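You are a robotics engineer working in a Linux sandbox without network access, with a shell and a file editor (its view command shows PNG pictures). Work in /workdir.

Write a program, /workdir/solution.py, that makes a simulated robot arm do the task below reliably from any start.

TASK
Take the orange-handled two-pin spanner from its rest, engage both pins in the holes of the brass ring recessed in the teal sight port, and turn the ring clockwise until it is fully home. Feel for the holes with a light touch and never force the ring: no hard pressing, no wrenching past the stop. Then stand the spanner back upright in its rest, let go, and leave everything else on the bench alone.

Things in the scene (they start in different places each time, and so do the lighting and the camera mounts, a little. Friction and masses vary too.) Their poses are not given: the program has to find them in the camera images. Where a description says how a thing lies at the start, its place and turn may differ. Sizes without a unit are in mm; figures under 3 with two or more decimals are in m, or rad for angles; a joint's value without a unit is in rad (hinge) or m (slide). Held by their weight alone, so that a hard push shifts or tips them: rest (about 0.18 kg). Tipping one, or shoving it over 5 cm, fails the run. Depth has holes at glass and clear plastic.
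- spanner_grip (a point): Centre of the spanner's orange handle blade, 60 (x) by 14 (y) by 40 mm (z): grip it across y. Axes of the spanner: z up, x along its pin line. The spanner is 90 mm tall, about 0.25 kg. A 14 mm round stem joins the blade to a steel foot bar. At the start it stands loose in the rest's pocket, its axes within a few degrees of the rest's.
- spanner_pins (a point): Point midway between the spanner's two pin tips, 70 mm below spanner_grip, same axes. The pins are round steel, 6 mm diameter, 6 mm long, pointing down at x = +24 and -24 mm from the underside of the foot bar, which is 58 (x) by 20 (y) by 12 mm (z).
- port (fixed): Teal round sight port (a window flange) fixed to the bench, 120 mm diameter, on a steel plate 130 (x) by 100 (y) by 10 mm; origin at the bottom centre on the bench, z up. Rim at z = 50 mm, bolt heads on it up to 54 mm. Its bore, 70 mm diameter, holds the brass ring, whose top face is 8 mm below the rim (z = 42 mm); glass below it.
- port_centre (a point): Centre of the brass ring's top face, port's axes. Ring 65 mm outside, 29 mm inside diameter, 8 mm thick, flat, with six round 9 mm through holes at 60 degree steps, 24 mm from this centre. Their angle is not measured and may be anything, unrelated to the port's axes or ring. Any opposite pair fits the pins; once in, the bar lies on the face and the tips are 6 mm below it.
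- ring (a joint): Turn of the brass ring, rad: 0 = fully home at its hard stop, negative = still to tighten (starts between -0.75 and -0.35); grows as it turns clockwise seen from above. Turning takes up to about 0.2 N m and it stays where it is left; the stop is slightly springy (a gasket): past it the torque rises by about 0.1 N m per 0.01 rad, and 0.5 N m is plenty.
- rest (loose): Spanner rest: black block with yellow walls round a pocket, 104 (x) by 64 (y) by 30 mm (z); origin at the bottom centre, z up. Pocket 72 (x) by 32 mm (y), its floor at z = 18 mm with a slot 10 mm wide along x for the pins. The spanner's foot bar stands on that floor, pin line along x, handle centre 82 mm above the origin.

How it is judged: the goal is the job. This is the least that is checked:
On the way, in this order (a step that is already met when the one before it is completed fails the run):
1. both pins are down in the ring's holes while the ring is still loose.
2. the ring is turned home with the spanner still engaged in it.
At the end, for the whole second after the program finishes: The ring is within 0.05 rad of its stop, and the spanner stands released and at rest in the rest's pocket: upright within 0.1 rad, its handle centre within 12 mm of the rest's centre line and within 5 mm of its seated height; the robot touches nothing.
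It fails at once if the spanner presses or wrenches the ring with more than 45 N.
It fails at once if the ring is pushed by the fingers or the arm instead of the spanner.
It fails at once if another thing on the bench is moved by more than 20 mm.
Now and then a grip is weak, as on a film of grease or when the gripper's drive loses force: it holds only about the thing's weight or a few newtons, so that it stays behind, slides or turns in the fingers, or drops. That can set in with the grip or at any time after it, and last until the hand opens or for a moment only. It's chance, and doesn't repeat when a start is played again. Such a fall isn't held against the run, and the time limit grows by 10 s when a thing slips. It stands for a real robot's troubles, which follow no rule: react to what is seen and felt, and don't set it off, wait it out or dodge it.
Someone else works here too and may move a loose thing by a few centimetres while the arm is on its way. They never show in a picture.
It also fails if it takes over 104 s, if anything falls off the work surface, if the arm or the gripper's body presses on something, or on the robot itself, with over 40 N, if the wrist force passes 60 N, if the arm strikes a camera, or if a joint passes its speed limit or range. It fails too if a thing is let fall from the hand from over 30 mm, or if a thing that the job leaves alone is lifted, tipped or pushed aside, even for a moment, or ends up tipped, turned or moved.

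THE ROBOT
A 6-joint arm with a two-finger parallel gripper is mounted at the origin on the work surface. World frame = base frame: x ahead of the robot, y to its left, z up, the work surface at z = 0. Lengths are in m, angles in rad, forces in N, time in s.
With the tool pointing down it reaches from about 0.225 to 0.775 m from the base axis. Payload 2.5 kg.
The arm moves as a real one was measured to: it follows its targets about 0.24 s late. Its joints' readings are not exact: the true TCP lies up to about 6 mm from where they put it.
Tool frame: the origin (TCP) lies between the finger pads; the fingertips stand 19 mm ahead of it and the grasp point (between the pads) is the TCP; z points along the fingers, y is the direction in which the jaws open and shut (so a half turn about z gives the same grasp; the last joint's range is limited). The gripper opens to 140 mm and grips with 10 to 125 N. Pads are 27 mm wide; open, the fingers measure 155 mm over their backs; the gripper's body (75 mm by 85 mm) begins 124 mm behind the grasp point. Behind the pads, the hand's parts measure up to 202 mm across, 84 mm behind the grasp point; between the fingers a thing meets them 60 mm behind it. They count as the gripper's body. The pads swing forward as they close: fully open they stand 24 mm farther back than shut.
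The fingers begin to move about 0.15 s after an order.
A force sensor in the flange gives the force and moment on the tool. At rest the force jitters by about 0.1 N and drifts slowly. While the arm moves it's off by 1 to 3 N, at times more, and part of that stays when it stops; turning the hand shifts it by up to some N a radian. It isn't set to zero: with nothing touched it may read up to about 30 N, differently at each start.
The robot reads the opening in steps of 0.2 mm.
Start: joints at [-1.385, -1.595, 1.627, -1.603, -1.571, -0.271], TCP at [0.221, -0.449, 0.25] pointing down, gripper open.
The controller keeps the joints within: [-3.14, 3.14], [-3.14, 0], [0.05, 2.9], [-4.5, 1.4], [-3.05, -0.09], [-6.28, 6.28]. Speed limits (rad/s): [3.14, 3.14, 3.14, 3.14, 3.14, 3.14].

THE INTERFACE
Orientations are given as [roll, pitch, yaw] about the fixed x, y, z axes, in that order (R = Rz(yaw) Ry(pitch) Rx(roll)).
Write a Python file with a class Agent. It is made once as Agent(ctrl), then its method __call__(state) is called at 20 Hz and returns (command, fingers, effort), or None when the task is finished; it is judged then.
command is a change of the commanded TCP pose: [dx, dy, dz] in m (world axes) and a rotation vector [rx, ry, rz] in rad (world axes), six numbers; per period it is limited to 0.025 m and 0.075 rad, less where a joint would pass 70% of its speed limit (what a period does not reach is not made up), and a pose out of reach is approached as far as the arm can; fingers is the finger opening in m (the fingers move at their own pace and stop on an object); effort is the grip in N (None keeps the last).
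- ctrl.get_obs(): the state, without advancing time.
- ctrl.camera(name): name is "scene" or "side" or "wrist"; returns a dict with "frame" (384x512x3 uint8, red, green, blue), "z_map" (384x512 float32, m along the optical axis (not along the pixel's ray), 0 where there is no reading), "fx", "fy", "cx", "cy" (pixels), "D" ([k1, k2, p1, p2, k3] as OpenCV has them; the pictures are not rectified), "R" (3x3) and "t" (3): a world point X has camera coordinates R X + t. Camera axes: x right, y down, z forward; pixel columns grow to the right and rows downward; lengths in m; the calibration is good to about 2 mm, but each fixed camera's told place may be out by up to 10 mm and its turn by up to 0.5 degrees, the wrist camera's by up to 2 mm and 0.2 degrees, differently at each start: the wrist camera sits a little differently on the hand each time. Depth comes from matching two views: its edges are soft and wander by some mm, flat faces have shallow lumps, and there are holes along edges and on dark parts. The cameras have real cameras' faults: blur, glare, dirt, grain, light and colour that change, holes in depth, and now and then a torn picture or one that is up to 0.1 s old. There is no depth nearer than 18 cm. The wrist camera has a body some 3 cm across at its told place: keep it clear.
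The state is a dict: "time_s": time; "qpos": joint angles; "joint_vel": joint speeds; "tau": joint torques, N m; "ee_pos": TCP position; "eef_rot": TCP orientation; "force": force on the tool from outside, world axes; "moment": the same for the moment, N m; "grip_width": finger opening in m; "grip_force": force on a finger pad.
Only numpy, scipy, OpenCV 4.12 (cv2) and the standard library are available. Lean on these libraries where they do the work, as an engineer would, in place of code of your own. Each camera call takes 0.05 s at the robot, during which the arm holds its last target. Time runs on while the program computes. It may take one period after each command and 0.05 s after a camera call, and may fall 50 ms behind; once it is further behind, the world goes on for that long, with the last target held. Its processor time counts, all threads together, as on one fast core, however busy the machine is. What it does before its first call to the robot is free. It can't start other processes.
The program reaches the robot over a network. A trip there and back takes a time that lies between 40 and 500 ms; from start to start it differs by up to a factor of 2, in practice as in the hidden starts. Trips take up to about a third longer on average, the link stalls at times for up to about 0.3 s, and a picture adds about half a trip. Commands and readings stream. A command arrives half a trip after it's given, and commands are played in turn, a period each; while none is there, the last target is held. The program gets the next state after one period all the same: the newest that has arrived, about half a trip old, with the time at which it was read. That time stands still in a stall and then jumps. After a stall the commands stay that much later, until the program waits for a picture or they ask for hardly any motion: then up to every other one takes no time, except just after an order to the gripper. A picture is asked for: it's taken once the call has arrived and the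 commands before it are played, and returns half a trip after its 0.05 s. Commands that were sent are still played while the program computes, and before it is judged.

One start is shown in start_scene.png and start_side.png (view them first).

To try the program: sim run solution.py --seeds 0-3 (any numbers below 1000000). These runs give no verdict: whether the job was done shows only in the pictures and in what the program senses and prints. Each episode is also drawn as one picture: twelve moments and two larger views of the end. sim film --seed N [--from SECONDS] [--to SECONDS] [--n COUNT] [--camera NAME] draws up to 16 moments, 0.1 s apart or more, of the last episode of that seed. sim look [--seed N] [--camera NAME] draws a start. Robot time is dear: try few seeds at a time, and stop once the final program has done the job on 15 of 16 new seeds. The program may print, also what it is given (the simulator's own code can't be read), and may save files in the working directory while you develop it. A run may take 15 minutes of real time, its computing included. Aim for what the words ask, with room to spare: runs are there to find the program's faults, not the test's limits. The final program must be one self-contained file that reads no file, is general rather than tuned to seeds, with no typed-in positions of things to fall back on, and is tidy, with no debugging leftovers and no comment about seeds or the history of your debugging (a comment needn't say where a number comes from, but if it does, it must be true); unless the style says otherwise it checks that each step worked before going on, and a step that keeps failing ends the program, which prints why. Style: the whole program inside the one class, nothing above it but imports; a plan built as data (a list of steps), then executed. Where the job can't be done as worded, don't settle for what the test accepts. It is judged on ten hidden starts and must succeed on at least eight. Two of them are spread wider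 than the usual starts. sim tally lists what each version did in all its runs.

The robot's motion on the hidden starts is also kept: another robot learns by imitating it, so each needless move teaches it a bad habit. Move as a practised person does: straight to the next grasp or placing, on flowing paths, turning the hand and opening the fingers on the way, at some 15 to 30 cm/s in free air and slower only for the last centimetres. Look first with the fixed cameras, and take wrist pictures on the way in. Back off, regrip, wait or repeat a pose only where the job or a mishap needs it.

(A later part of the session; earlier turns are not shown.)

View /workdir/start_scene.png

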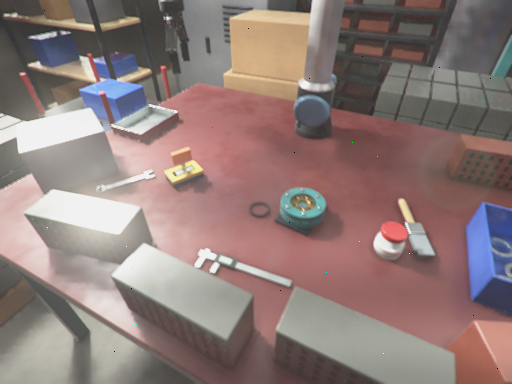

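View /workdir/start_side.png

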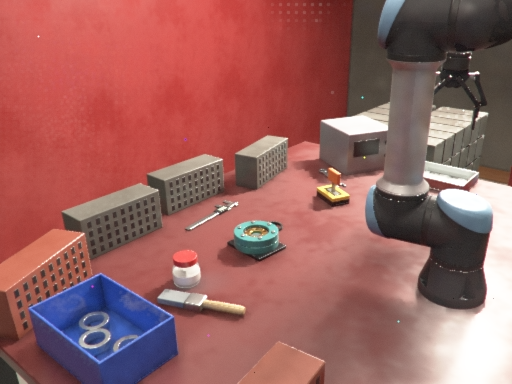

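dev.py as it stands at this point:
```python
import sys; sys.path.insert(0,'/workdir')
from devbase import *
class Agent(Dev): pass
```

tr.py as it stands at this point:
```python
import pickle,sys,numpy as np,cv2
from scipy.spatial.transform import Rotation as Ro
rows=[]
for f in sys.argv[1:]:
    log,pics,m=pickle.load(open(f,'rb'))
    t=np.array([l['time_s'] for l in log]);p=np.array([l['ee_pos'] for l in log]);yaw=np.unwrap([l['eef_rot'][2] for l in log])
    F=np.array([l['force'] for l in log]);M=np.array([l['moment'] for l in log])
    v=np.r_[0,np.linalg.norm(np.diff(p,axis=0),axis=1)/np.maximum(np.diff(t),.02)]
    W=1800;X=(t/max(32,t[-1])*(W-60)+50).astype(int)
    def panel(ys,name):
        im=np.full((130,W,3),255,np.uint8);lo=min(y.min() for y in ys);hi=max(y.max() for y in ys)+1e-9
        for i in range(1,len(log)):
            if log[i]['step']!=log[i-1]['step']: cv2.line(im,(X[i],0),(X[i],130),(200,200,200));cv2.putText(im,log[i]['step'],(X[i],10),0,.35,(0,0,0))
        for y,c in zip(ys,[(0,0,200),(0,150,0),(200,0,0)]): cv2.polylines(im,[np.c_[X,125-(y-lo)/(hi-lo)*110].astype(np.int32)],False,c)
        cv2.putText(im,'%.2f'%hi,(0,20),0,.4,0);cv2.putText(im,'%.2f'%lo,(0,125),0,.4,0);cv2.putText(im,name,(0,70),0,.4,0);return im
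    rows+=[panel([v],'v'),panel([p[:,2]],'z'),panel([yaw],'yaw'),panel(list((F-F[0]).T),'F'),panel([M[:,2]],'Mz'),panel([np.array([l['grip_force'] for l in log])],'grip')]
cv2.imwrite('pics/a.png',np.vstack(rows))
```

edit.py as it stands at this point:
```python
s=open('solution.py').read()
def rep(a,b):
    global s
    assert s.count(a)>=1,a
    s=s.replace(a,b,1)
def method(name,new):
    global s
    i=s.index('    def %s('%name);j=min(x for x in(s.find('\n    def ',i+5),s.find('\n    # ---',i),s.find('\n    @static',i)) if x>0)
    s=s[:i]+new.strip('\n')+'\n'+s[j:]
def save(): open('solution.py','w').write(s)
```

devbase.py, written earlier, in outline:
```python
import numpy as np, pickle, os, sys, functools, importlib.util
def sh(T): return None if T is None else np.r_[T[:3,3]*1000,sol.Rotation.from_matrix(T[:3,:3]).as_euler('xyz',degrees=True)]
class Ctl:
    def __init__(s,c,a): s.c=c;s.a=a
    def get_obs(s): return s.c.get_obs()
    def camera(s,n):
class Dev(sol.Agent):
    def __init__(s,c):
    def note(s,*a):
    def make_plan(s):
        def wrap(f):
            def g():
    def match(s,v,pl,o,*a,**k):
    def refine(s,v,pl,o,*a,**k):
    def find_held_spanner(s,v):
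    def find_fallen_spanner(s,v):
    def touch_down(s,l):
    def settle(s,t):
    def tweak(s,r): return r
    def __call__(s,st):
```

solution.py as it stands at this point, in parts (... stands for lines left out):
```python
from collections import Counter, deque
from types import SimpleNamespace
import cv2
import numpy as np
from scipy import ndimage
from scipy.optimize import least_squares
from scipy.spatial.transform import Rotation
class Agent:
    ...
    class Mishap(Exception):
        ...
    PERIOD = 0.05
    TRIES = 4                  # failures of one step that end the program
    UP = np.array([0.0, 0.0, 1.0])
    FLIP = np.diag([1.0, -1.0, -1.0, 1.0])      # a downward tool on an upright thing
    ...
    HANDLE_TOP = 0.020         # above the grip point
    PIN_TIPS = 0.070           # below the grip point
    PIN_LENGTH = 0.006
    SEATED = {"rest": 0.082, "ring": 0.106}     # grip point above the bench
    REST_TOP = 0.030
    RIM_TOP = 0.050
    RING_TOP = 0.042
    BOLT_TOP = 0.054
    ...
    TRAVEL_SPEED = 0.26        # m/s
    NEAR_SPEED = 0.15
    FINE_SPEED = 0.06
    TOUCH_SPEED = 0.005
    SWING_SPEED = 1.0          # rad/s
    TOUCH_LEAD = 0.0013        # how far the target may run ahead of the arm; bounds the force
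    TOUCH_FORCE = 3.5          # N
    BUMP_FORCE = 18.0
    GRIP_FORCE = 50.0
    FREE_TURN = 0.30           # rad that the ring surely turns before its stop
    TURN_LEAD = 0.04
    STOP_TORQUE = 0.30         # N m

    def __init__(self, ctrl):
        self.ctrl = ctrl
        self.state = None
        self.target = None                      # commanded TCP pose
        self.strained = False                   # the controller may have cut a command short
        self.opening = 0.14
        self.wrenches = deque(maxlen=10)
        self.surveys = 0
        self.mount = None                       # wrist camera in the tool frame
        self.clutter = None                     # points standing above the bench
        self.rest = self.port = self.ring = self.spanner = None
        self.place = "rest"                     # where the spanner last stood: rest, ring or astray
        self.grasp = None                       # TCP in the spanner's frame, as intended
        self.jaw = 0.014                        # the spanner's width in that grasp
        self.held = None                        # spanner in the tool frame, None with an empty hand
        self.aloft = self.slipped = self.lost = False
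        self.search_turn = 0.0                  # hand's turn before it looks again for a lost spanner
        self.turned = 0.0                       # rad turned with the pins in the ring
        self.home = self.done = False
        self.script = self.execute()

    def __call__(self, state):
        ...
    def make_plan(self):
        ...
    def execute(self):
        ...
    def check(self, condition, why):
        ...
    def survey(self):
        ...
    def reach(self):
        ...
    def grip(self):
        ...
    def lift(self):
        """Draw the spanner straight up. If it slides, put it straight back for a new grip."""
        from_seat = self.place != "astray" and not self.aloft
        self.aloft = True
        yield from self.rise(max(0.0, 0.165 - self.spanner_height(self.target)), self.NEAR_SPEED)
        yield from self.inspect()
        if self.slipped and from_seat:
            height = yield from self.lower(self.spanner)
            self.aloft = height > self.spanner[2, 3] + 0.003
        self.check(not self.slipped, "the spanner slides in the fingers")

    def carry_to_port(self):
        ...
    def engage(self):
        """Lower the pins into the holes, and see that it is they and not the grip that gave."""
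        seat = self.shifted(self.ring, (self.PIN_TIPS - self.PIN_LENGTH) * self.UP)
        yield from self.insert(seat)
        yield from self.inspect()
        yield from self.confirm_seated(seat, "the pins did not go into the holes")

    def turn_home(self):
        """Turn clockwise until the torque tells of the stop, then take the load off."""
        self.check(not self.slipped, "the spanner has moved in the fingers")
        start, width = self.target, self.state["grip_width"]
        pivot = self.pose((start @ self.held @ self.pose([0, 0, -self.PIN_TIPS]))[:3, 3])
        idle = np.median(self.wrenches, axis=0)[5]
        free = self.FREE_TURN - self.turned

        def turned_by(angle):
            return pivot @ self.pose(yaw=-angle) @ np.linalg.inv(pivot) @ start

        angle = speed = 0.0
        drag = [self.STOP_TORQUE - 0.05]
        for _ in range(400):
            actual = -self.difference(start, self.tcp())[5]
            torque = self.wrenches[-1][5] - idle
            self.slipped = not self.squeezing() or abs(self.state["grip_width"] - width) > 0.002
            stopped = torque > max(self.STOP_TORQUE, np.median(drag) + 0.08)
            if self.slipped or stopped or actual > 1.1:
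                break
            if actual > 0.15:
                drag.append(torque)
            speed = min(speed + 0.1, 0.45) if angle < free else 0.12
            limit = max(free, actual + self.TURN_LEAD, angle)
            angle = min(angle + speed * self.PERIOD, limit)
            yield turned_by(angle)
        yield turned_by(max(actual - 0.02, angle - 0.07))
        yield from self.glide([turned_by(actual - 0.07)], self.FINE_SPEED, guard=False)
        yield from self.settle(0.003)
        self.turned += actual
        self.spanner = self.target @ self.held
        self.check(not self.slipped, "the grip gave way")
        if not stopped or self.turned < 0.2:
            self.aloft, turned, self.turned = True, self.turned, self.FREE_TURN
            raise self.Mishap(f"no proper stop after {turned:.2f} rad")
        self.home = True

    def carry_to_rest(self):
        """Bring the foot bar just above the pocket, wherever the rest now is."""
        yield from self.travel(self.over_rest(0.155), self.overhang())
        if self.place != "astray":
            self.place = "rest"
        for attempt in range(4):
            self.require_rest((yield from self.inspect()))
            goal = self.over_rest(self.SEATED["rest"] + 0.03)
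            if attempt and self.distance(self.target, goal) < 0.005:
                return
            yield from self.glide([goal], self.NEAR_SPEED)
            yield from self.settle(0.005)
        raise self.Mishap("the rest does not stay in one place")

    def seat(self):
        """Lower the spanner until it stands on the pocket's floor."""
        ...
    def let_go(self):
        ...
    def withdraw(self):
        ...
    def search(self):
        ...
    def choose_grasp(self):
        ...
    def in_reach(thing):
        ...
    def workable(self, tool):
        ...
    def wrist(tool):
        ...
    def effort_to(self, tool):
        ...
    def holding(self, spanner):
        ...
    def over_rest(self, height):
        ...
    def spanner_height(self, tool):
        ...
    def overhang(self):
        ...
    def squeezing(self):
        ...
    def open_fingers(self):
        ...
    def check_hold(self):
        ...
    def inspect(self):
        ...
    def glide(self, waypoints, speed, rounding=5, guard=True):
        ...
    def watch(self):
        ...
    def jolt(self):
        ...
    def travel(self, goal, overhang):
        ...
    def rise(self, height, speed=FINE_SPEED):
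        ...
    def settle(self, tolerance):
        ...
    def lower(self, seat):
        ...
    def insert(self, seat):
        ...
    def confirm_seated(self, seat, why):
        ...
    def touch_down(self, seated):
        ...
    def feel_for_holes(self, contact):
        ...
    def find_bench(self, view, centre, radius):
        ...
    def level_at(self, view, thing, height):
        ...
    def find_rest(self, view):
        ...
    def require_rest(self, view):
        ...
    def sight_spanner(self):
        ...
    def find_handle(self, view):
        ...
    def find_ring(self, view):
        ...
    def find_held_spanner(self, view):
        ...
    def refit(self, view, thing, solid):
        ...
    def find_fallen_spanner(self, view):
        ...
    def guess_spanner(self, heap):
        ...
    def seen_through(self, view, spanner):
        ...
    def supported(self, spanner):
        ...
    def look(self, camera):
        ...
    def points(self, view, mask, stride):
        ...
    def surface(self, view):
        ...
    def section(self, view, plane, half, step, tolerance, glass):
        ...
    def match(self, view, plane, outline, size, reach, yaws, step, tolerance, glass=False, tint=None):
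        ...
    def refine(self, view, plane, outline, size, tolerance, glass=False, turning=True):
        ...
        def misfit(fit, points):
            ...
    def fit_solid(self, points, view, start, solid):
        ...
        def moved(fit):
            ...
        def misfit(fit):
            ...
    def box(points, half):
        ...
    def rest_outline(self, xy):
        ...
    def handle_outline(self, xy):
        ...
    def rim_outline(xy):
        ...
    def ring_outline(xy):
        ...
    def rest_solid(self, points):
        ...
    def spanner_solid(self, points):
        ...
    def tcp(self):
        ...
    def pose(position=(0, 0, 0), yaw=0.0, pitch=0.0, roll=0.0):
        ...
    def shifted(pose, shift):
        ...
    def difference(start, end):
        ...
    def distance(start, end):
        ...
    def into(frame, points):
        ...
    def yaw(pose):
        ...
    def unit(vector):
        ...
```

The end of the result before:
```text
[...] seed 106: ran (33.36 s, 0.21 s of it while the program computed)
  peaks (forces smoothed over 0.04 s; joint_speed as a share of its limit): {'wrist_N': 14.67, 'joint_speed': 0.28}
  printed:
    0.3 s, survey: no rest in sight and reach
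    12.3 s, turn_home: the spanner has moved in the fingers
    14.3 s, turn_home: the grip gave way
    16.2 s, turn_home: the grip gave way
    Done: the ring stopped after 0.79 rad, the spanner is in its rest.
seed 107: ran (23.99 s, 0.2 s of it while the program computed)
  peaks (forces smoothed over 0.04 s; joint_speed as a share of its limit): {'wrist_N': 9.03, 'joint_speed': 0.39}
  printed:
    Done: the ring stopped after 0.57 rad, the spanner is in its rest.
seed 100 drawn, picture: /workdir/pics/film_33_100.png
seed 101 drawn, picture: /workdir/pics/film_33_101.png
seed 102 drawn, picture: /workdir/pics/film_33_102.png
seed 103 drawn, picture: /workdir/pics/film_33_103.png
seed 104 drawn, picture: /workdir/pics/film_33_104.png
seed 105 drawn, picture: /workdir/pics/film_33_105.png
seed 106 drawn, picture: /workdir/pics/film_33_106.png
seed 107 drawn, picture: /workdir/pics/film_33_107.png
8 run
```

```bash
cd /workdir; sim run dev.py --seeds 101 > o.txt;  sim run dev.py --seeds 105-106 >> o.txt; cat o.txt; python3 tr.py $(grep -o 'data/r_[0-9]*.pkl' o.txt | sed -n '1p;3p')
```

View /workdir/pics/a.png

```text
seed 101: ran (24.88 s, 0.27 s of it while the program computed)
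  peaks (forces smoothed over 0.04 s; joint_speed as a share of its limit): {'wrist_N': 11.25, 'joint_speed': 0.23}
  printed:
        >> survey 0.0
        rest_outline [504.  248.1  29.9   0.2  -0.  171.9] 0.52
        rim_outline [536.  -67.8  51.1  -0.2   0.    0. ] 0.61
        >> reach 0.5
        handle_outline [493.6 249.5 106.5   0.    0.  172.7] 0.89 0.112
        >> grip 5.0
        handle_outline [494.3 249.7 106.3   0.    0.  173.3] 0.90 0.106
        >> lift 6.0
        held [ 0.3 -0.9 -0.1  0.   0.2  0. ] False True 0.56
        >> carry_to_port 6.9
        held [ 0.1 -0.6 -0.   0.  -0.1 -0. ] False True 0.55
        rim_outline [523.3 -69.8  55.3   0.    0.    0. ] 0.69 0.351
        ring_outline [524.  -70.   47.2   0.    0.   56.1] 0.58 0.151
        held [ 0.8 -0.8 -0.   0.  -0.   0. ] False True 0.55
        rim_outline [522.5 -70.3  55.    0.    0.   -0. ] 0.62 0.327
        ring_outline [523.  -70.5  47.2   0.    0.   56.4] 0.29 0.074
        >> engage 9.8
        touch, mm above seat -0.8
        held [ 0.5 -0.8 -0.  -0.  -0.1  0. ] False True 0.55
        >> turn_home 13.4
        >> lift 15.1
        held [ 0.4 -0.8 -0.  -0.   0.  -0. ] False True 0.56
        >> carry_to_rest 15.9
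        held [ 0.3 -0.8 -0.  -0.   0.  -0. ] False True 0.55
        rest_outline [494.7 247.4  34.9   0.    0.  173.5] 0.49 0.256
        held [ 0.3 -0.8 -0.   0.  -0.  -0. ] False True 0.55
        rest_outline [494.7 247.9  35.    0.    0.  173.3] 0.53 0.283
        >> seat 18.8
        touch, mm above seat -0.6
        >> let_go 22.2
        >> withdraw 22.6
        handle_outline [494.7 247.9 106.4   0.    0.  173. ] 0.89 0.106
        rest_outline [495.  248.   34.9   0.    0.  173.3] 0.69 0.399
    Done: the ring stopped after 0.28 rad, the spanner is in its rest.
    /workdir/data/r_9309.pkl
seed 101 drawn, picture: /workdir/pics/film_34_101.png
1 run
seed 105: ran (27.13 s, 0.28 s of it while the program computed)
  peaks (forces smoothed over 0.04 s; joint_speed as a share of its limit): {'wrist_N': 7.23, 'joint_speed': 0.24}
  printed:
        >> survey 0.0
        rest_outline [ 528.1 -168.    41.1    0.     0.1    0. ] 0.38
        rim_outline [516.1 264.   61.1   0.    0.1   0. ] 0.69
        >> reach 0.4
        handle_outline [ 521.8 -173.   104.7    0.     0.     1.1] 0.88 0.104
        >> grip 3.5
        handle_outline [ 524.6 -172.7  105.2    0.     0.     1.7] 0.92 0.112
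        >> lift 4.3
        held [ 0.3 -0.9  0.1 -0.  -0.2  0. ] False True 0.55
        >> carry_to_port 5.2
        held [ 0.2 -0.5  0.   0.  -0.3  0. ] False True 0.56
        rim_outline [514.3 268.9  53.6   0.    0.    0. ] 0.68 0.349
        ring_outline [515.3 269.2  45.6   0.    0.   20. ] 0.63 0.153
        held [ 0.3 -0.5  0.1  0.  -0.3  0. ] False True 0.57
        rim_outline [514.3 268.8  53.7   0.    0.    0. ] 0.64 0.354
        ring_outline [515.1 269.   45.8   0.    0.   20.8] 0.32 0.079
        >> engage 8.5
        touch, mm above seat -0.2
        held [ 0.2 -0.9  0.   0.  -0.3 -0. ] False True 0.57
        >> turn_home 11.6
        >> lift 17.6
        held [ 0.1 -0.5  0.1 -0.  -0.2  0. ] False True 0.56
        >> carry_to_rest 18.3
        held [-0.1 -0.9  0.1  0.  -0.2 -0. ] False True 0.57
        rest_outline [ 526.  -173.1   33.4    0.     0.     3. ] 0.65 0.398
        held [-0.4 -0.5  0.  -0.  -0.2 -0. ] False True 0.57
        rest_outline [ 525.1 -173.2   33.4    0.     0.     3.1] 0.54 0.290
        >> seat 21.6
        touch, mm above seat -0.0
        >> let_go 24.6
        >> withdraw 24.9
        handle_outline [ 526.2 -172.8  105.1    0.     0.     3.5] 0.90 0.114
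        rest_outline [ 525.4 -173.4   33.2    0.     0.     3.5] 0.72 0.391
    Done: the ring stopped after 0.72 rad, the spanner is in its rest.
    /workdir/data/r_10189.pkl
seed 106: ran (32.99 s, 0.45 s of it while the program computed)
  peaks (forces smoothed over 0.04 s; joint_speed as a share of its limit): {'wrist_N': 7.78, 'joint_speed': 0.27}
  printed:
        >> survey 0.0
        rest_outline [716.   24.   35.6   0.   -0.  160.4] 0.34
        rim_outline [ 500.  -292.    55.9   -0.     0.     0. ] 0.58
    0.3 s, survey: no rest in sight and reach
        >> survey 0.3
        rest_outline [703.9  36.2  36.2   0.3   0.3 160.4] 0.40
        rim_outline [ 487.8 -279.7   57.4   -0.3   -0.2    0. ] 0.44
        >> reach 0.6
        handle_outline [710.3  30.  106.6   0.    0.  164.9] 0.85 0.105
        >> grip 4.6
        handle_outline [711.8  29.8 106.7   0.    0.  166.8] 0.90 0.111
        >> lift 5.6
        held [  2.5  -2.5 -41.8   0.   -2.7  -0. ] True False 0.35
        held [  2.5  -2.5 -41.8   0.   -2.7  -0. ] True False 0.10
    6.9 s, lift: the spanner left the fingers
        >> search 6.9
        rest_outline [714.4  29.9  34.8   0.    0.  164.1] 0.66 0.419
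        fallen [711.9  33.   86.8   0.7  -1.2  -7.2]
        >> reach 8.0
        handle_outline [711.2  31.4 106.6   0.    0.  -13.2] 0.79 0.096
        >> grip 9.9
        handle_outline [712.   30.9 106.6   0.    0.  -13.3] 0.89 0.102
        >> lift 10.8
        held [-0.1  1.1  0.  -0.  -0.2  0. ] False True 0.58
        >> carry_to_port 11.6
        held [ 0.3  0.8  0.  -0.  -0.3  0. ] False True 0.57
        rim_outline [ 494.3 -294.1   54.4    0.     0.     0. ] 0.69 0.364
        ring_outline [ 494.9 -294.5   46.3    0.     0.    10.5] 0.71 0.188
        held [ 0.2  0.9  0.1  0.  -0.2 -0. ] False True 0.56
        rim_outline [ 493.4 -294.9   54.3    0.     0.     0. ] 0.64 0.351
        ring_outline [ 493.6 -294.9   46.5    0.     0.    10.8] 0.31 0.089
        >> engage 14.8
        touch, mm above seat -0.4
        held [ 0.1  0.8  0.1 -0.  -0.2  0. ] False True 0.56
        >> turn_home 18.0
        >> lift 24.0
        held [-0.2  1.   0.1 -0.  -0.3 -0. ] False True 0.55
        >> carry_to_rest 24.7
        held [-0.2  0.9  0.  -0.  -0.3 -0. ] False True 0.56
        rest_outline [714.4  29.8  34.7   0.    0.  163.9] 0.70 0.389
        held [ 0.2  0.8  0.1 -0.  -0.1  0. ] False True 0.56
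        rest_outline [714.2  30.4  35.    0.    0.  163.5] 0.55 0.293
        >> seat 27.6
        touch, mm above seat -0.2
        >> let_go 30.5
        >> withdraw 30.8
        handle_outline [714.   31.  106.6   0.    0.  -16.5] 0.90 0.102
        rest_outline [714.3  30.1  34.7   0.    0.  163.9] 0.66 0.386
    Done: the ring stopped after 0.73 rad, the spanner is in its rest.
    /workdir/data/r_10188.pkl
seed 105 drawn, picture: /workdir/pics/film_36_105.png
seed 106 drawn, picture: /workdir/pics/film_36_106.png
2 run
```

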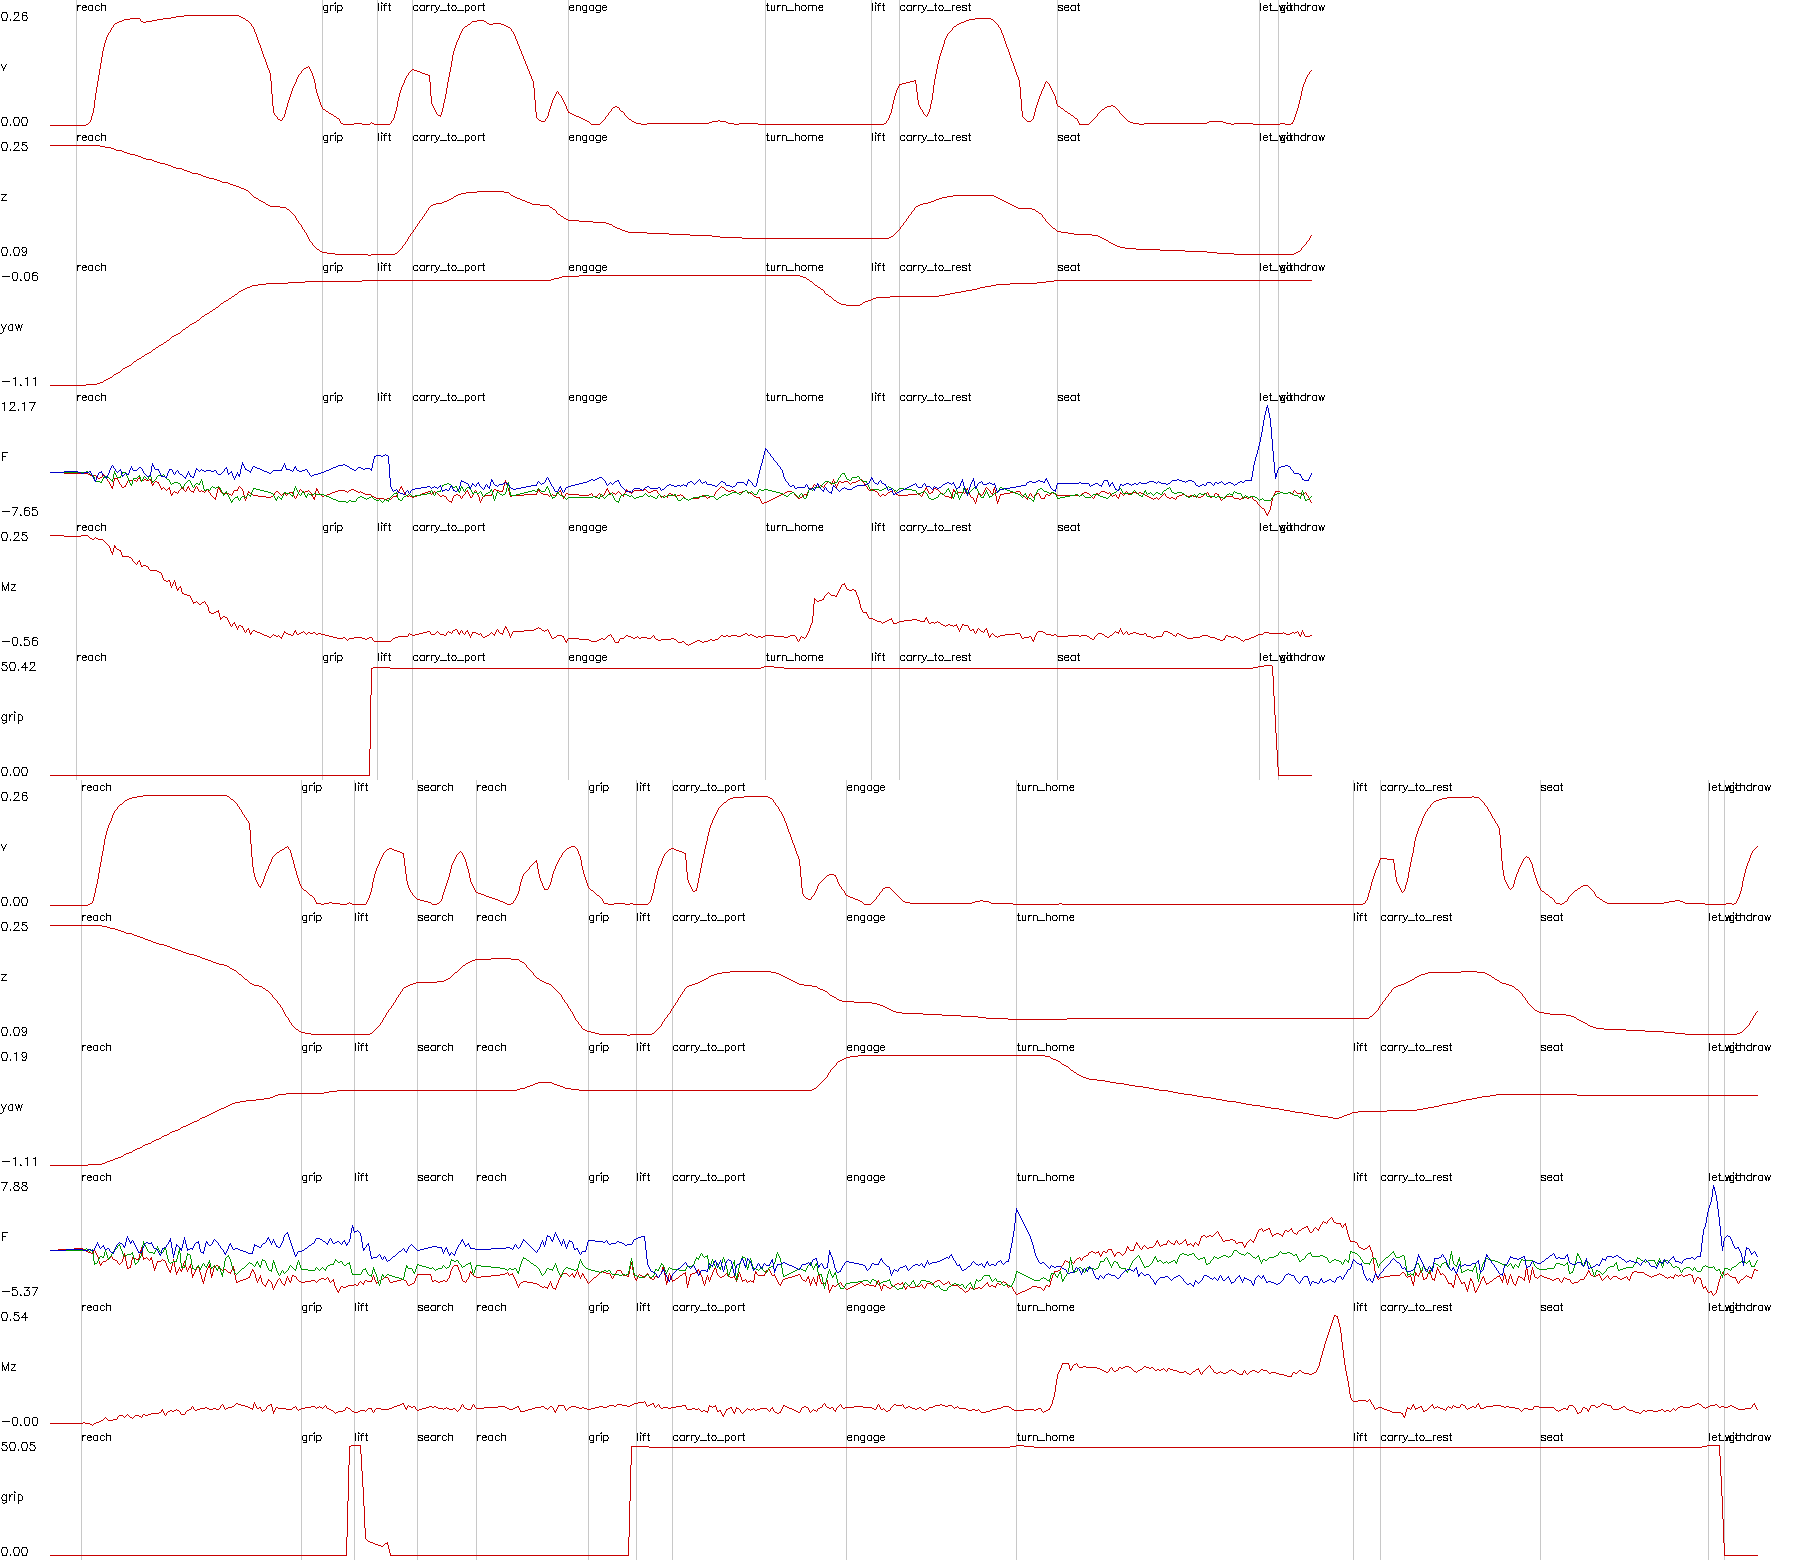

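```bash
cd /workdir; python3 - <<'E'
from edit import *
import edit
rep("    TRIES = 4 ","    TRIES = 6 ")
rep('''    TURN_LEAD = 0.04
    STOP_TORQUE = 0.30         # N m
''','''    TURN_LEAD = 0.04           # as TOUCH_LEAD, in rad; bounds the torque
    STOP_TORQUE = 0.20         # N m over what turning takes
''')
rep('''        self.home = self.done''','''        self.drag = np.array([0.18, 0.0])       # torque read while turning: N m, and N m per rad
        self.home = self.done''')
method('turn_home','''
    def turn_home(self):
        """Turn clockwise until the torque rises sharply at the stop, then take the load off."""
        self.check(not self.slipped, "the spanner has moved in the fingers")
        start, width = self.target, self.state["grip_width"]
        pivot = self.pose((start @ self.held @ self.pose([0, 0, -self.PIN_TIPS]))[:3, 3])
        idle = np.median(self.wrenches, axis=0)[5]
        free, expected = self.FREE_TURN - self.turned, self.drag

        def turned_by(angle):
            return pivot @ self.pose(yaw=-angle) @ np.linalg.inv(pivot) @ start

        angle = speed = 0.0
        readings = []
        for _ in range(500):
            actual = -self.difference(start, self.tcp())[5]
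            readings.append((actual, self.wrenches[-1][5] - idle))
            self.drag = self.fit_drag(np.array(readings), expected)
            excess = readings[-1][1] - self.drag @ (1, actual)
            stopped = excess > (2 if actual < free else 1) * self.STOP_TORQUE
            self.slipped = not self.squeezing() or abs(self.state["grip_width"] - width) > 0.002
            if self.slipped or stopped or actual > 1.1:
                break
            speed = min(speed + 0.1, 0.45) if angle < free else 0.13
            lead = self.TURN_LEAD * np.clip(1.2 - 0.8 * excess / self.STOP_TORQUE, 0.3, 1)
            angle = min(angle + speed * self.PERIOD, max(free, actual + lead, angle))
            yield turned_by(angle)
        relaxed = max(actual - 0.08, min(actual, 0.0))
        yield turned_by(max(actual - 0.02, angle - 0.07))
        yield from self.glide([turned_by(relaxed)], self.FINE_SPEED, guard=False)
        yield from self.settle(0.003)
        self.turned += actual
        self.spanner = self.target @ self.held
        self.check(not self.slipped, "the grip gave way")
        if not stopped or actual < free:
            self.aloft = True
            raise self.Mishap(f"no proper stop after {self.turned:.2f} rad")
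        self.home = True

    @staticmethod
    def fit_drag(readings, expected):
        """Line through the (angle, torque) readings, since the sensor's zero shifts as the hand
        turns. Leaves out the pins' play at the start and the newest stretch, which may be the stop."""
        angle, torque = readings[(readings[:, 0] > 0.14) & (readings[:, 0] < readings[-1, 0] - 0.06)].T
        prior = np.diag([0.5, 0.1])
        terms = np.r_[np.c_[np.ones_like(angle), angle], prior]
        return np.linalg.lstsq(terms, np.r_[torque, prior @ expected], rcond=None)[0]
''')
rep('''        yield from self.rise(max(0.0, 0.165 - self.spanner_height(self.target)), self.NEAR_SPEED)
        yield from self.inspect()
''','''        for target in self.rise(max(0.0, 0.165 - self.spanner_height(self.target)), self.NEAR_SPEED):
            yield target
            if from_seat and not self.squeezing():
                self.slipped = True
                yield from self.settle(0.002)
                break
        yield from self.inspect()
''')
save()
E
cat > t4.py <<'E'
from devbase import *
import glob
np.set_printoptions(precision=2)
for f in sorted(glob.glob('data/r_*.pkl')):
    log=pickle.load(open(f,'rb'))[0];idx=[i for i,l in enumerate(log) if l['step']=='turn_home']
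    if not idx or idx[-1]-idx[0]>len(idx): continue
    idle=np.median([l['moment'][2] for l in log[idx[0]-9:idx[0]+1]]);y=np.unwrap([log[i]['eef_rot'][2] for i in idx]);a=y[0]-y
    T=np.array([log[i]['moment'][2] for i in idx])-idle;n=np.argmax(a)+1;ex=[]
    for k in range(1,n+1):
        d=sol.Agent.fit_drag(np.c_[a[:k],T[:k]],np.array([.18,0]));ex.append(T[k-1]-d@(1,a[k-1]))
    ex=np.array(ex);a=a[:n];run=(a<a[-1]-.06)
    print(f,'end %.2f'%a[-1],d,'max excess running %.2f, peak %.2f'%(ex[run].max(),ex.max()),'k %.1f'%np.polyfit(a[a>a[-1]-.03],ex[a>a[-1]-.03],1)[0])
E
python3 t4.py; sim run dev.py --seeds 101 | tail -22 > o.txt; grep -v 'held\|outl' o.txt; python3 tr.py $(grep -o 'data/r_[0-9]*.pkl' o.txt)
```

View /workdir/pics/a.png

```text
data/r_10188.pkl end 0.75 [ 0.22 -0.07] max excess running 0.04, peak 0.30 k 7.8
data/r_10189.pkl end 0.74 [0.2  0.11] max excess running 0.09, peak 0.23 k 8.4
data/r_12619.pkl end 0.47 [0.21 0.13] max excess running 0.06, peak 0.22 k 8.5
data/r_12675.pkl end 0.55 [ 0.24 -0.37] max excess running 0.03, peak 0.40 k 8.2
data/r_13410.pkl end 0.81 [ 0.22 -0.08] max excess running 0.04, peak 0.27 k 7.8
data/r_22120.pkl end 0.85 [ 0.22 -0.12] max excess running 0.04, peak 0.33 k 8.0
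data/r_27814.pkl end 0.47 [0.2  0.13] max excess running 0.06, peak 0.20 k 8.0
data/r_30014.pkl end 0.50 [0.25 0.36] max excess running 0.13, peak 0.20 k 8.3
data/r_3789.pkl end 0.58 [ 0.21 -0.06] max excess running 0.03, peak 0.31 k 8.0
data/r_3792.pkl end 0.76 [ 0.2  -0.09] max excess running 0.03, peak 0.31 k 7.3
data/r_6263.pkl end 0.68 [0.21 0.01] max excess running 0.05, peak 0.22 k 7.3
data/r_7494.pkl end 0.57 [ 0.21 -0.  ] max excess running 0.04, peak 0.22 k 7.7
data/r_9309.pkl end 0.30 [0.24 0.31] max excess running 0.14, peak 0.14 k -0.7
data/r_9924.pkl end 0.47 [ 0.2  -0.03] max excess running 0.03, peak 0.27 k 7.8
data/r_9925.pkl end 0.53 [ 0.23 -0.45] max excess running 0.01, peak 0.46 k 7.8
data/r_9928.pkl end 0.67 [ 0.2  -0.08] max excess running 0.03, peak 0.30 k 7.2
data/r_9930.pkl end 0.85 [ 0.19 -0.04] max excess running 0.04, peak 0.28 k 7.8
        >> engage 9.8
        touch, mm above seat -0.8
        >> turn_home 13.4
        >> lift 17.7
        >> carry_to_rest 18.4
        >> seat 21.4
        touch, mm above seat -0.6
        >> let_go 24.8
        >> withdraw 25.1
    Done: the ring stopped after 0.51 rad, the spanner is in its rest.
    /workdir/data/r_12518.pkl
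seed 101 drawn, picture: /workdir/pics/film_37_101.png
1 run
```

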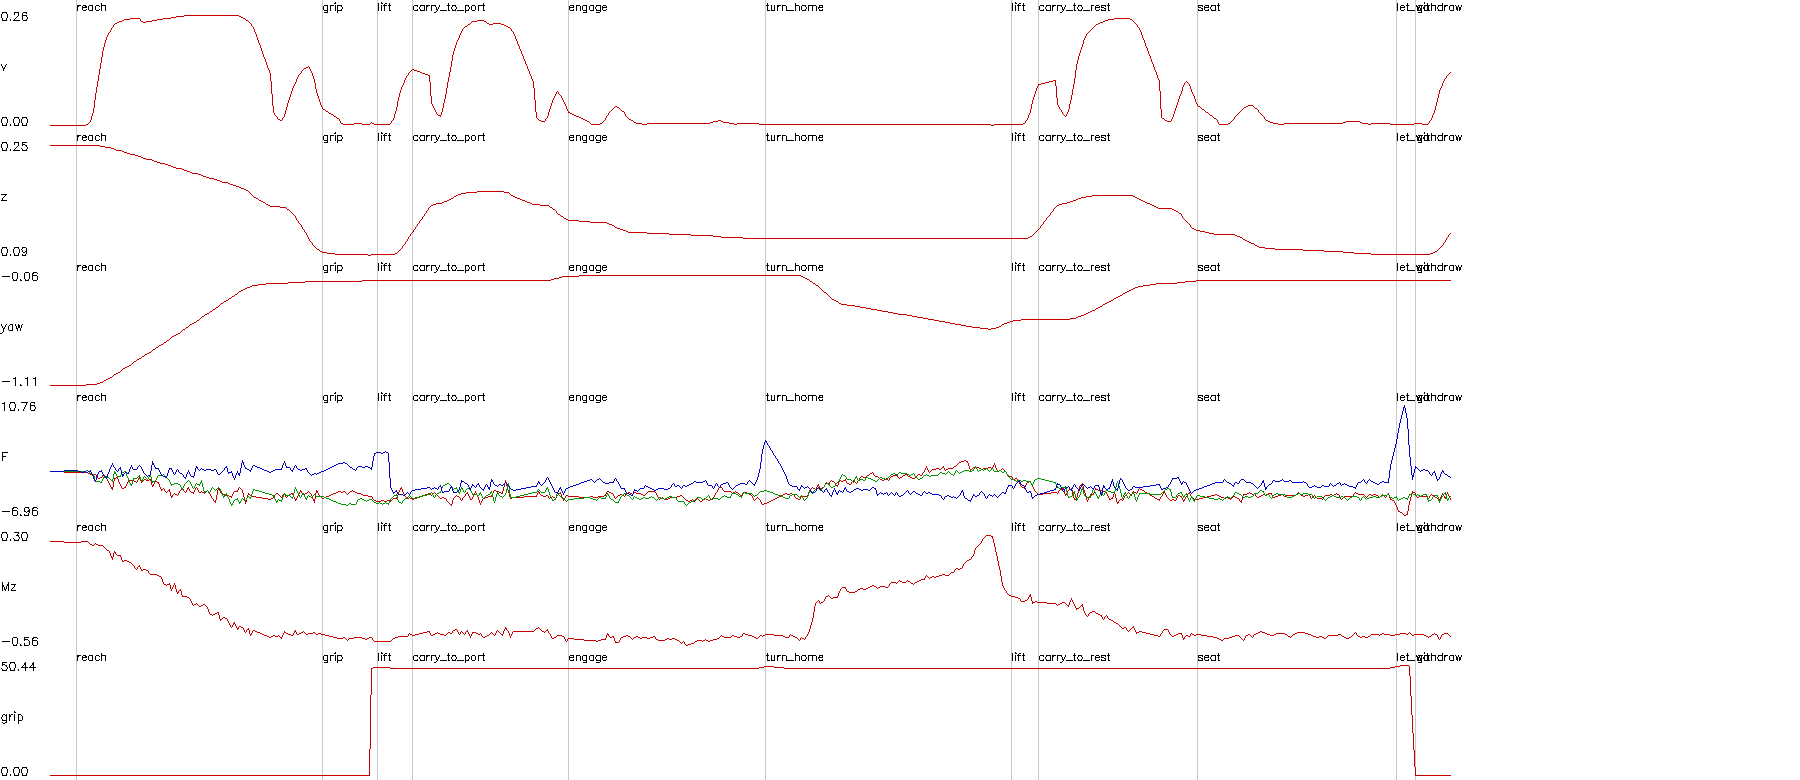

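```bash
cd /workdir; cat > t4.py <<'E'
from devbase import *
import glob
np.set_printoptions(precision=2)
D=[]
for f in sorted(glob.glob('data/r_*.pkl')):
    log=pickle.load(open(f,'rb'))[0];idx=[i for i,l in enumerate(log) if l['step']=='turn_home']
    if not idx or idx[-1]-idx[0]>len(idx) or '9309' in f: continue
    idle=np.median([l['moment'][2] for l in log[idx[0]-9:idx[0]+1]]);y=np.unwrap([log[i]['eef_rot'][2] for i in idx]);a=y[0]-y
    T=np.array([log[i]['moment'][2] for i in idx])-idle;n=np.argmax(a)+1;D.append((a[:n],T[:n]))
def fit(r,pr):
    a,t=r[(r[:,0]>.14)&(r[:,0]<r[-1,0]-.06)].T;P=np.diag(pr)
    return np.linalg.lstsq(np.r_[np.c_[a*0+1,a],P],np.r_[t,P@[.18,0]],rcond=None)[0]
for pr in([.5,.1],[.5,.05],[1,.05],[1,.03]):
  for dr in(-1,0,1):
    o=[]
    for a,T in D:
        T=T+dr*a;ex=np.array([T[k]-fit(np.c_[a[:k+1],T[:k+1]],pr)@(1,a[k]) for k in range(len(a))])
        m=a<a[-1]-.055;o.append((ex[m&(a>.34)].max(),ex[m&(a<=.34)].max(),ex.max()))
    o=np.array(o);print(pr,dr,'worst running',o[:,0].max().round(2),'early',o[:,1].max().round(2),'peak range',o[:,2].min().round(2),o[:,2].max().round(2))
E
python3 t4.py
```

```text
[0.5, 0.1] -1 worst running 0.04 early 0.02 peak range 0.19 0.46
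[0.5, 0.1] 0 worst running 0.05 early 0.14 peak range 0.2 0.46
[0.5, 0.1] 1 worst running 0.07 early 0.34 peak range 0.23 0.47
[0.5, 0.05] -1 worst running 0.05 early 0.04 peak range 0.2 0.46
[0.5, 0.05] 0 worst running 0.05 early 0.14 peak range 0.2 0.47
[0.5, 0.05] 1 worst running 0.06 early 0.34 peak range 0.23 0.47
[1, 0.05] -1 worst running 0.04 early 0.03 peak range 0.19 0.46
[1, 0.05] 0 worst running 0.05 early 0.14 peak range 0.19 0.46
[1, 0.05] 1 worst running 0.05 early 0.34 peak range 0.23 0.46
[1, 0.03] -1 worst running 0.05 early 0.04 peak range 0.19 0.46
[1, 0.03] 0 worst running 0.05 early 0.14 peak range 0.19 0.46
[1, 0.03] 1 worst running 0.05 early 0.34 peak range 0.23 0.46
```

```bash
cd /workdir; python3 - <<'E'
from edit import *
rep("(2 if actual < free else 1)","(2 if actual < free + 0.04 else 1)")
save()
E
sim run solution.py --seeds 200-207 | grep -v drawn
```

```text
seed 200: ran (25.83 s, 0.2 s of it while the program computed)
  peaks (forces smoothed over 0.04 s; joint_speed as a share of its limit): {'wrist_N': 8.35, 'joint_speed': 0.35}
  printed:
    Done: the ring stopped after 0.65 rad, the spanner is in its rest.
seed 201: ran (25.26 s, 0.26 s of it while the program computed)
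  peaks (forces smoothed over 0.04 s; joint_speed as a share of its limit): {'wrist_N': 8.63, 'joint_speed': 0.24}
  printed:
    Done: the ring stopped after 0.54 rad, the spanner is in its rest.
seed 202: ran (28.28 s, 0.21 s of it while the program computed)
  peaks (forces smoothed over 0.04 s; joint_speed as a share of its limit): {'wrist_N': 8.14, 'joint_speed': 0.24}
  printed:
    11.9 s, turn_home: the spanner has moved in the fingers
    Done: the ring stopped after 0.63 rad, the spanner is in its rest.
seed 203: ran (27.04 s, 0.15 s of it while the program computed)
  peaks (forces smoothed over 0.04 s; joint_speed as a share of its limit): {'wrist_N': 6.86, 'joint_speed': 0.31}
  printed:
    Done: the ring stopped after 0.78 rad, the spanner is in its rest.
seed 204: ran (28.27 s, 0.21 s of it while the program computed)
  peaks (forces smoothed over 0.04 s; joint_speed as a share of its limit): {'wrist_N': 11.99, 'joint_speed': 0.24}
  printed:
    Done: the ring stopped after 0.79 rad, the spanner is in its rest.
seed 205: ran (25.2 s, 0.2 s of it while the program computed)
  peaks (forces smoothed over 0.04 s; joint_speed as a share of its limit): {'wrist_N': 8.53, 'joint_speed': 0.36}
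  printed:
    Done: the ring stopped after 0.50 rad, the spanner is in its rest.
seed 206: ran (24.52 s, 0.2 s of it while the program computed)
  peaks (forces smoothed over 0.04 s; joint_speed as a share of its limit): {'wrist_N': 8.06, 'joint_speed': 0.25}
  printed:
    Done: the ring stopped after 0.52 rad, the spanner is in its rest.
seed 207: ran (26.41 s, 0.21 s of it while the program computed)
  peaks (forces smoothed over 0.04 s; joint_speed as a share of its limit): {'wrist_N': 8.84, 'joint_speed': 0.35}
  printed:
    Done: the ring stopped after 0.84 rad, the spanner is in its rest.
8 run
```

```bash
cd /workdir; sim run solution.py --seeds 208-215 | grep -v drawn; ls -t pics | head -20
```

```text
seed 208: ran (26.6 s, 0.29 s of it while the program computed)
  peaks (forces smoothed over 0.04 s; joint_speed as a share of its limit): {'wrist_N': 9.15, 'joint_speed': 0.28}
  printed:
    Done: the ring stopped after 0.48 rad, the spanner is in its rest.
seed 209: ran (24.7 s, 0.21 s of it while the program computed)
  peaks (forces smoothed over 0.04 s; joint_speed as a share of its limit): {'wrist_N': 6.74, 'joint_speed': 0.19}
  printed:
    Done: the ring stopped after 0.46 rad, the spanner is in its rest.
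seed 210: ran (28.51 s, 0.16 s of it while the program computed)
  peaks (forces smoothed over 0.04 s; joint_speed as a share of its limit): {'wrist_N': 9.2, 'joint_speed': 0.22}
  printed:
    Done: the ring stopped after 0.59 rad, the spanner is in its rest.
seed 211: ran (25.22 s, 0.23 s of it while the program computed)
  peaks (forces smoothed over 0.04 s; joint_speed as a share of its limit): {'wrist_N': 12.37, 'joint_speed': 0.21}
  printed:
    Done: the ring stopped after 0.62 rad, the spanner is in its rest.
seed 212: ran (28.89 s, 0.26 s of it while the program computed)
  peaks (forces smoothed over 0.04 s; joint_speed as a share of its limit): {'wrist_N': 10.3, 'joint_speed': 0.21}
  printed:
    Done: the ring stopped after 0.80 rad, the spanner is in its rest.
seed 213: ran (25.25 s, 0.23 s of it while the program computed)
  peaks (forces smoothed over 0.04 s; joint_speed as a share of its limit): {'wrist_N': 8.98, 'joint_speed': 0.21}
  printed:
    Done: the ring stopped after 0.69 rad, the spanner is in its rest.
seed 214: ran (28.79 s, 0.22 s of it while the program computed)
  peaks (forces smoothed over 0.04 s; joint_speed as a share of its limit): {'wrist_N': 8.81, 'joint_speed': 0.31}
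  printed:
    Done: the ring stopped after 0.64 rad, the spanner is in its rest.
seed 215: ran (24.98 s, 0.19 s of it while the program computed)
  peaks (forces smoothed over 0.04 s; joint_speed as a share of its limit): {'wrist_N': 10.36, 'joint_speed': 0.3}
  printed:
    Done: the ring stopped after 0.74 rad, the spanner is in its rest.
8 run
film_53_215.png
film_53_214.png
film_53_213.png
film_53_212.png
film_53_211.png
film_53_210.png
film_53_209.png
film_53_208.png
film_45_207.png
film_45_206.png
film_45_205.png
film_45_204.png
film_45_203.png
film_45_202.png
film_45_201.png
film_45_200.png
a.png
film_37_101.png
film_36_106.png
film_36_105.png
```

```bash
cd /workdir; python3 - <<'E'
import cv2,glob,numpy as np
fs=sorted(glob.glob('pics/film_45_2*.png')+glob.glob('pics/film_53_2*.png'))
ims=[cv2.resize(cv2.imread(f)[675:,600:],(480,360),interpolation=cv2.INTER_AREA) for f in fs]
cv2.imwrite('pics/a.png',np.vstack([np.hstack(ims[i:i+4]) for i in range(0,16,4)]))
E
sim tally; grep -n -i 'seed\|debug\|open(' solution.py; awk 'length>110' solution.py; wc -l solution.py; python3 -c "
import ast;print([type(n).__name__ for n in ast.parse(open('solution.py').read()).body])"
```

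View /workdir/pics/a.png

```text
version 1, probe.py: 4 runs, on seeds 0-3; peak wrist force 0 N, highest fall 0 mm, largest shift of a thing to be left alone 0 mm
version 2, ex.py: 1 runs, on seeds 0; peak wrist force 66 N, highest fall 0 mm, largest shift of a thing to be left alone 0 mm
version 3, ex.py: 1 runs, on seeds 0; peak wrist force 23 N, highest fall 0 mm, largest shift of a thing to be left alone 0 mm
version 4, dev.py: 14 runs, on seeds 0-1,4-11,101,105-106; peak wrist force 13 N, highest fall 0 mm, largest shift of a thing to be left alone 0 mm
version 5, dev_bias.py: 1 runs, on seeds 2; peak wrist force 8 N, highest fall 0 mm, largest shift of a thing to be left alone 0 mm
version 6, dev_drop.py: 1 runs, on seeds 3; peak wrist force 10 N, highest fall 75 mm, largest shift of a thing to be left alone 0 mm
version 7, dev_a.py: 1 runs, on seeds 8; peak wrist force 9 N, highest fall 0 mm, largest shift of a thing to be left alone 0 mm
version 8, dev_b.py: 5 runs, on seeds 5-6; peak wrist force 62 N, highest fall 24 mm, largest shift of a thing to be left alone 0 mm
version 9, dev_c.py: 1 runs, on seeds 9; peak wrist force 10 N, highest fall 2 mm, largest shift of a thing to be left alone 0 mm
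version 10, solution.py: 8 runs, on seeds 100-107; peak wrist force 15 N, highest fall 0 mm, largest shift of a thing to be left alone 0 mm
version 11, solution.py as it stands: 16 runs, on seeds 200-215; peak wrist force 12 N, highest fall 0 mm, largest shift of a thing to be left alone 0 mm
945 solution.py
['ImportFrom', 'ImportFrom', 'Import', 'Import', 'ImportFrom', 'ImportFrom', 'ImportFrom', 'ClassDef']
```

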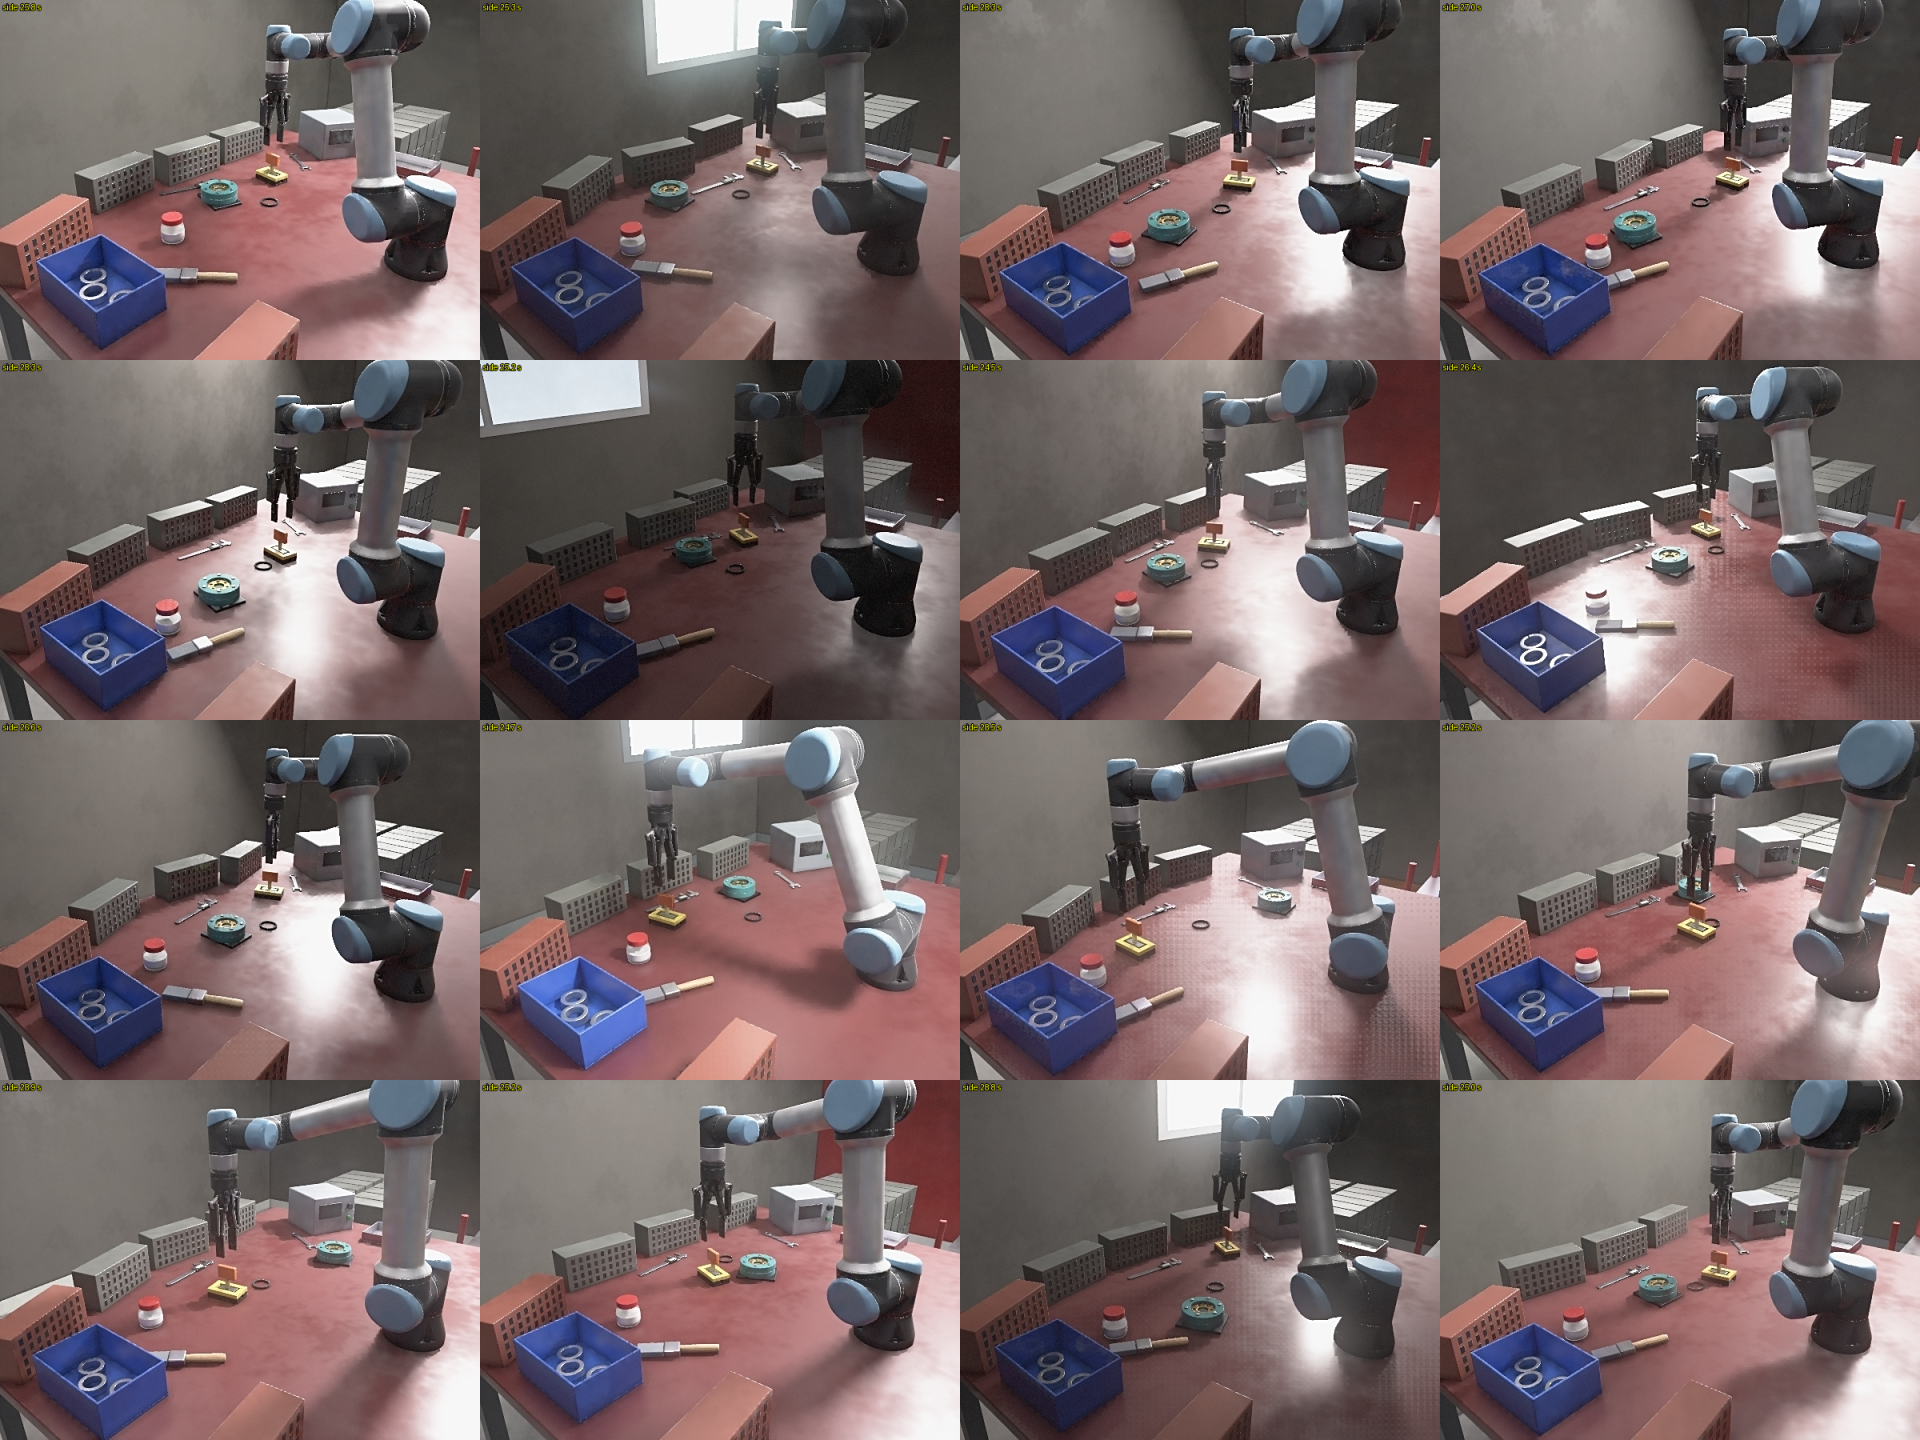

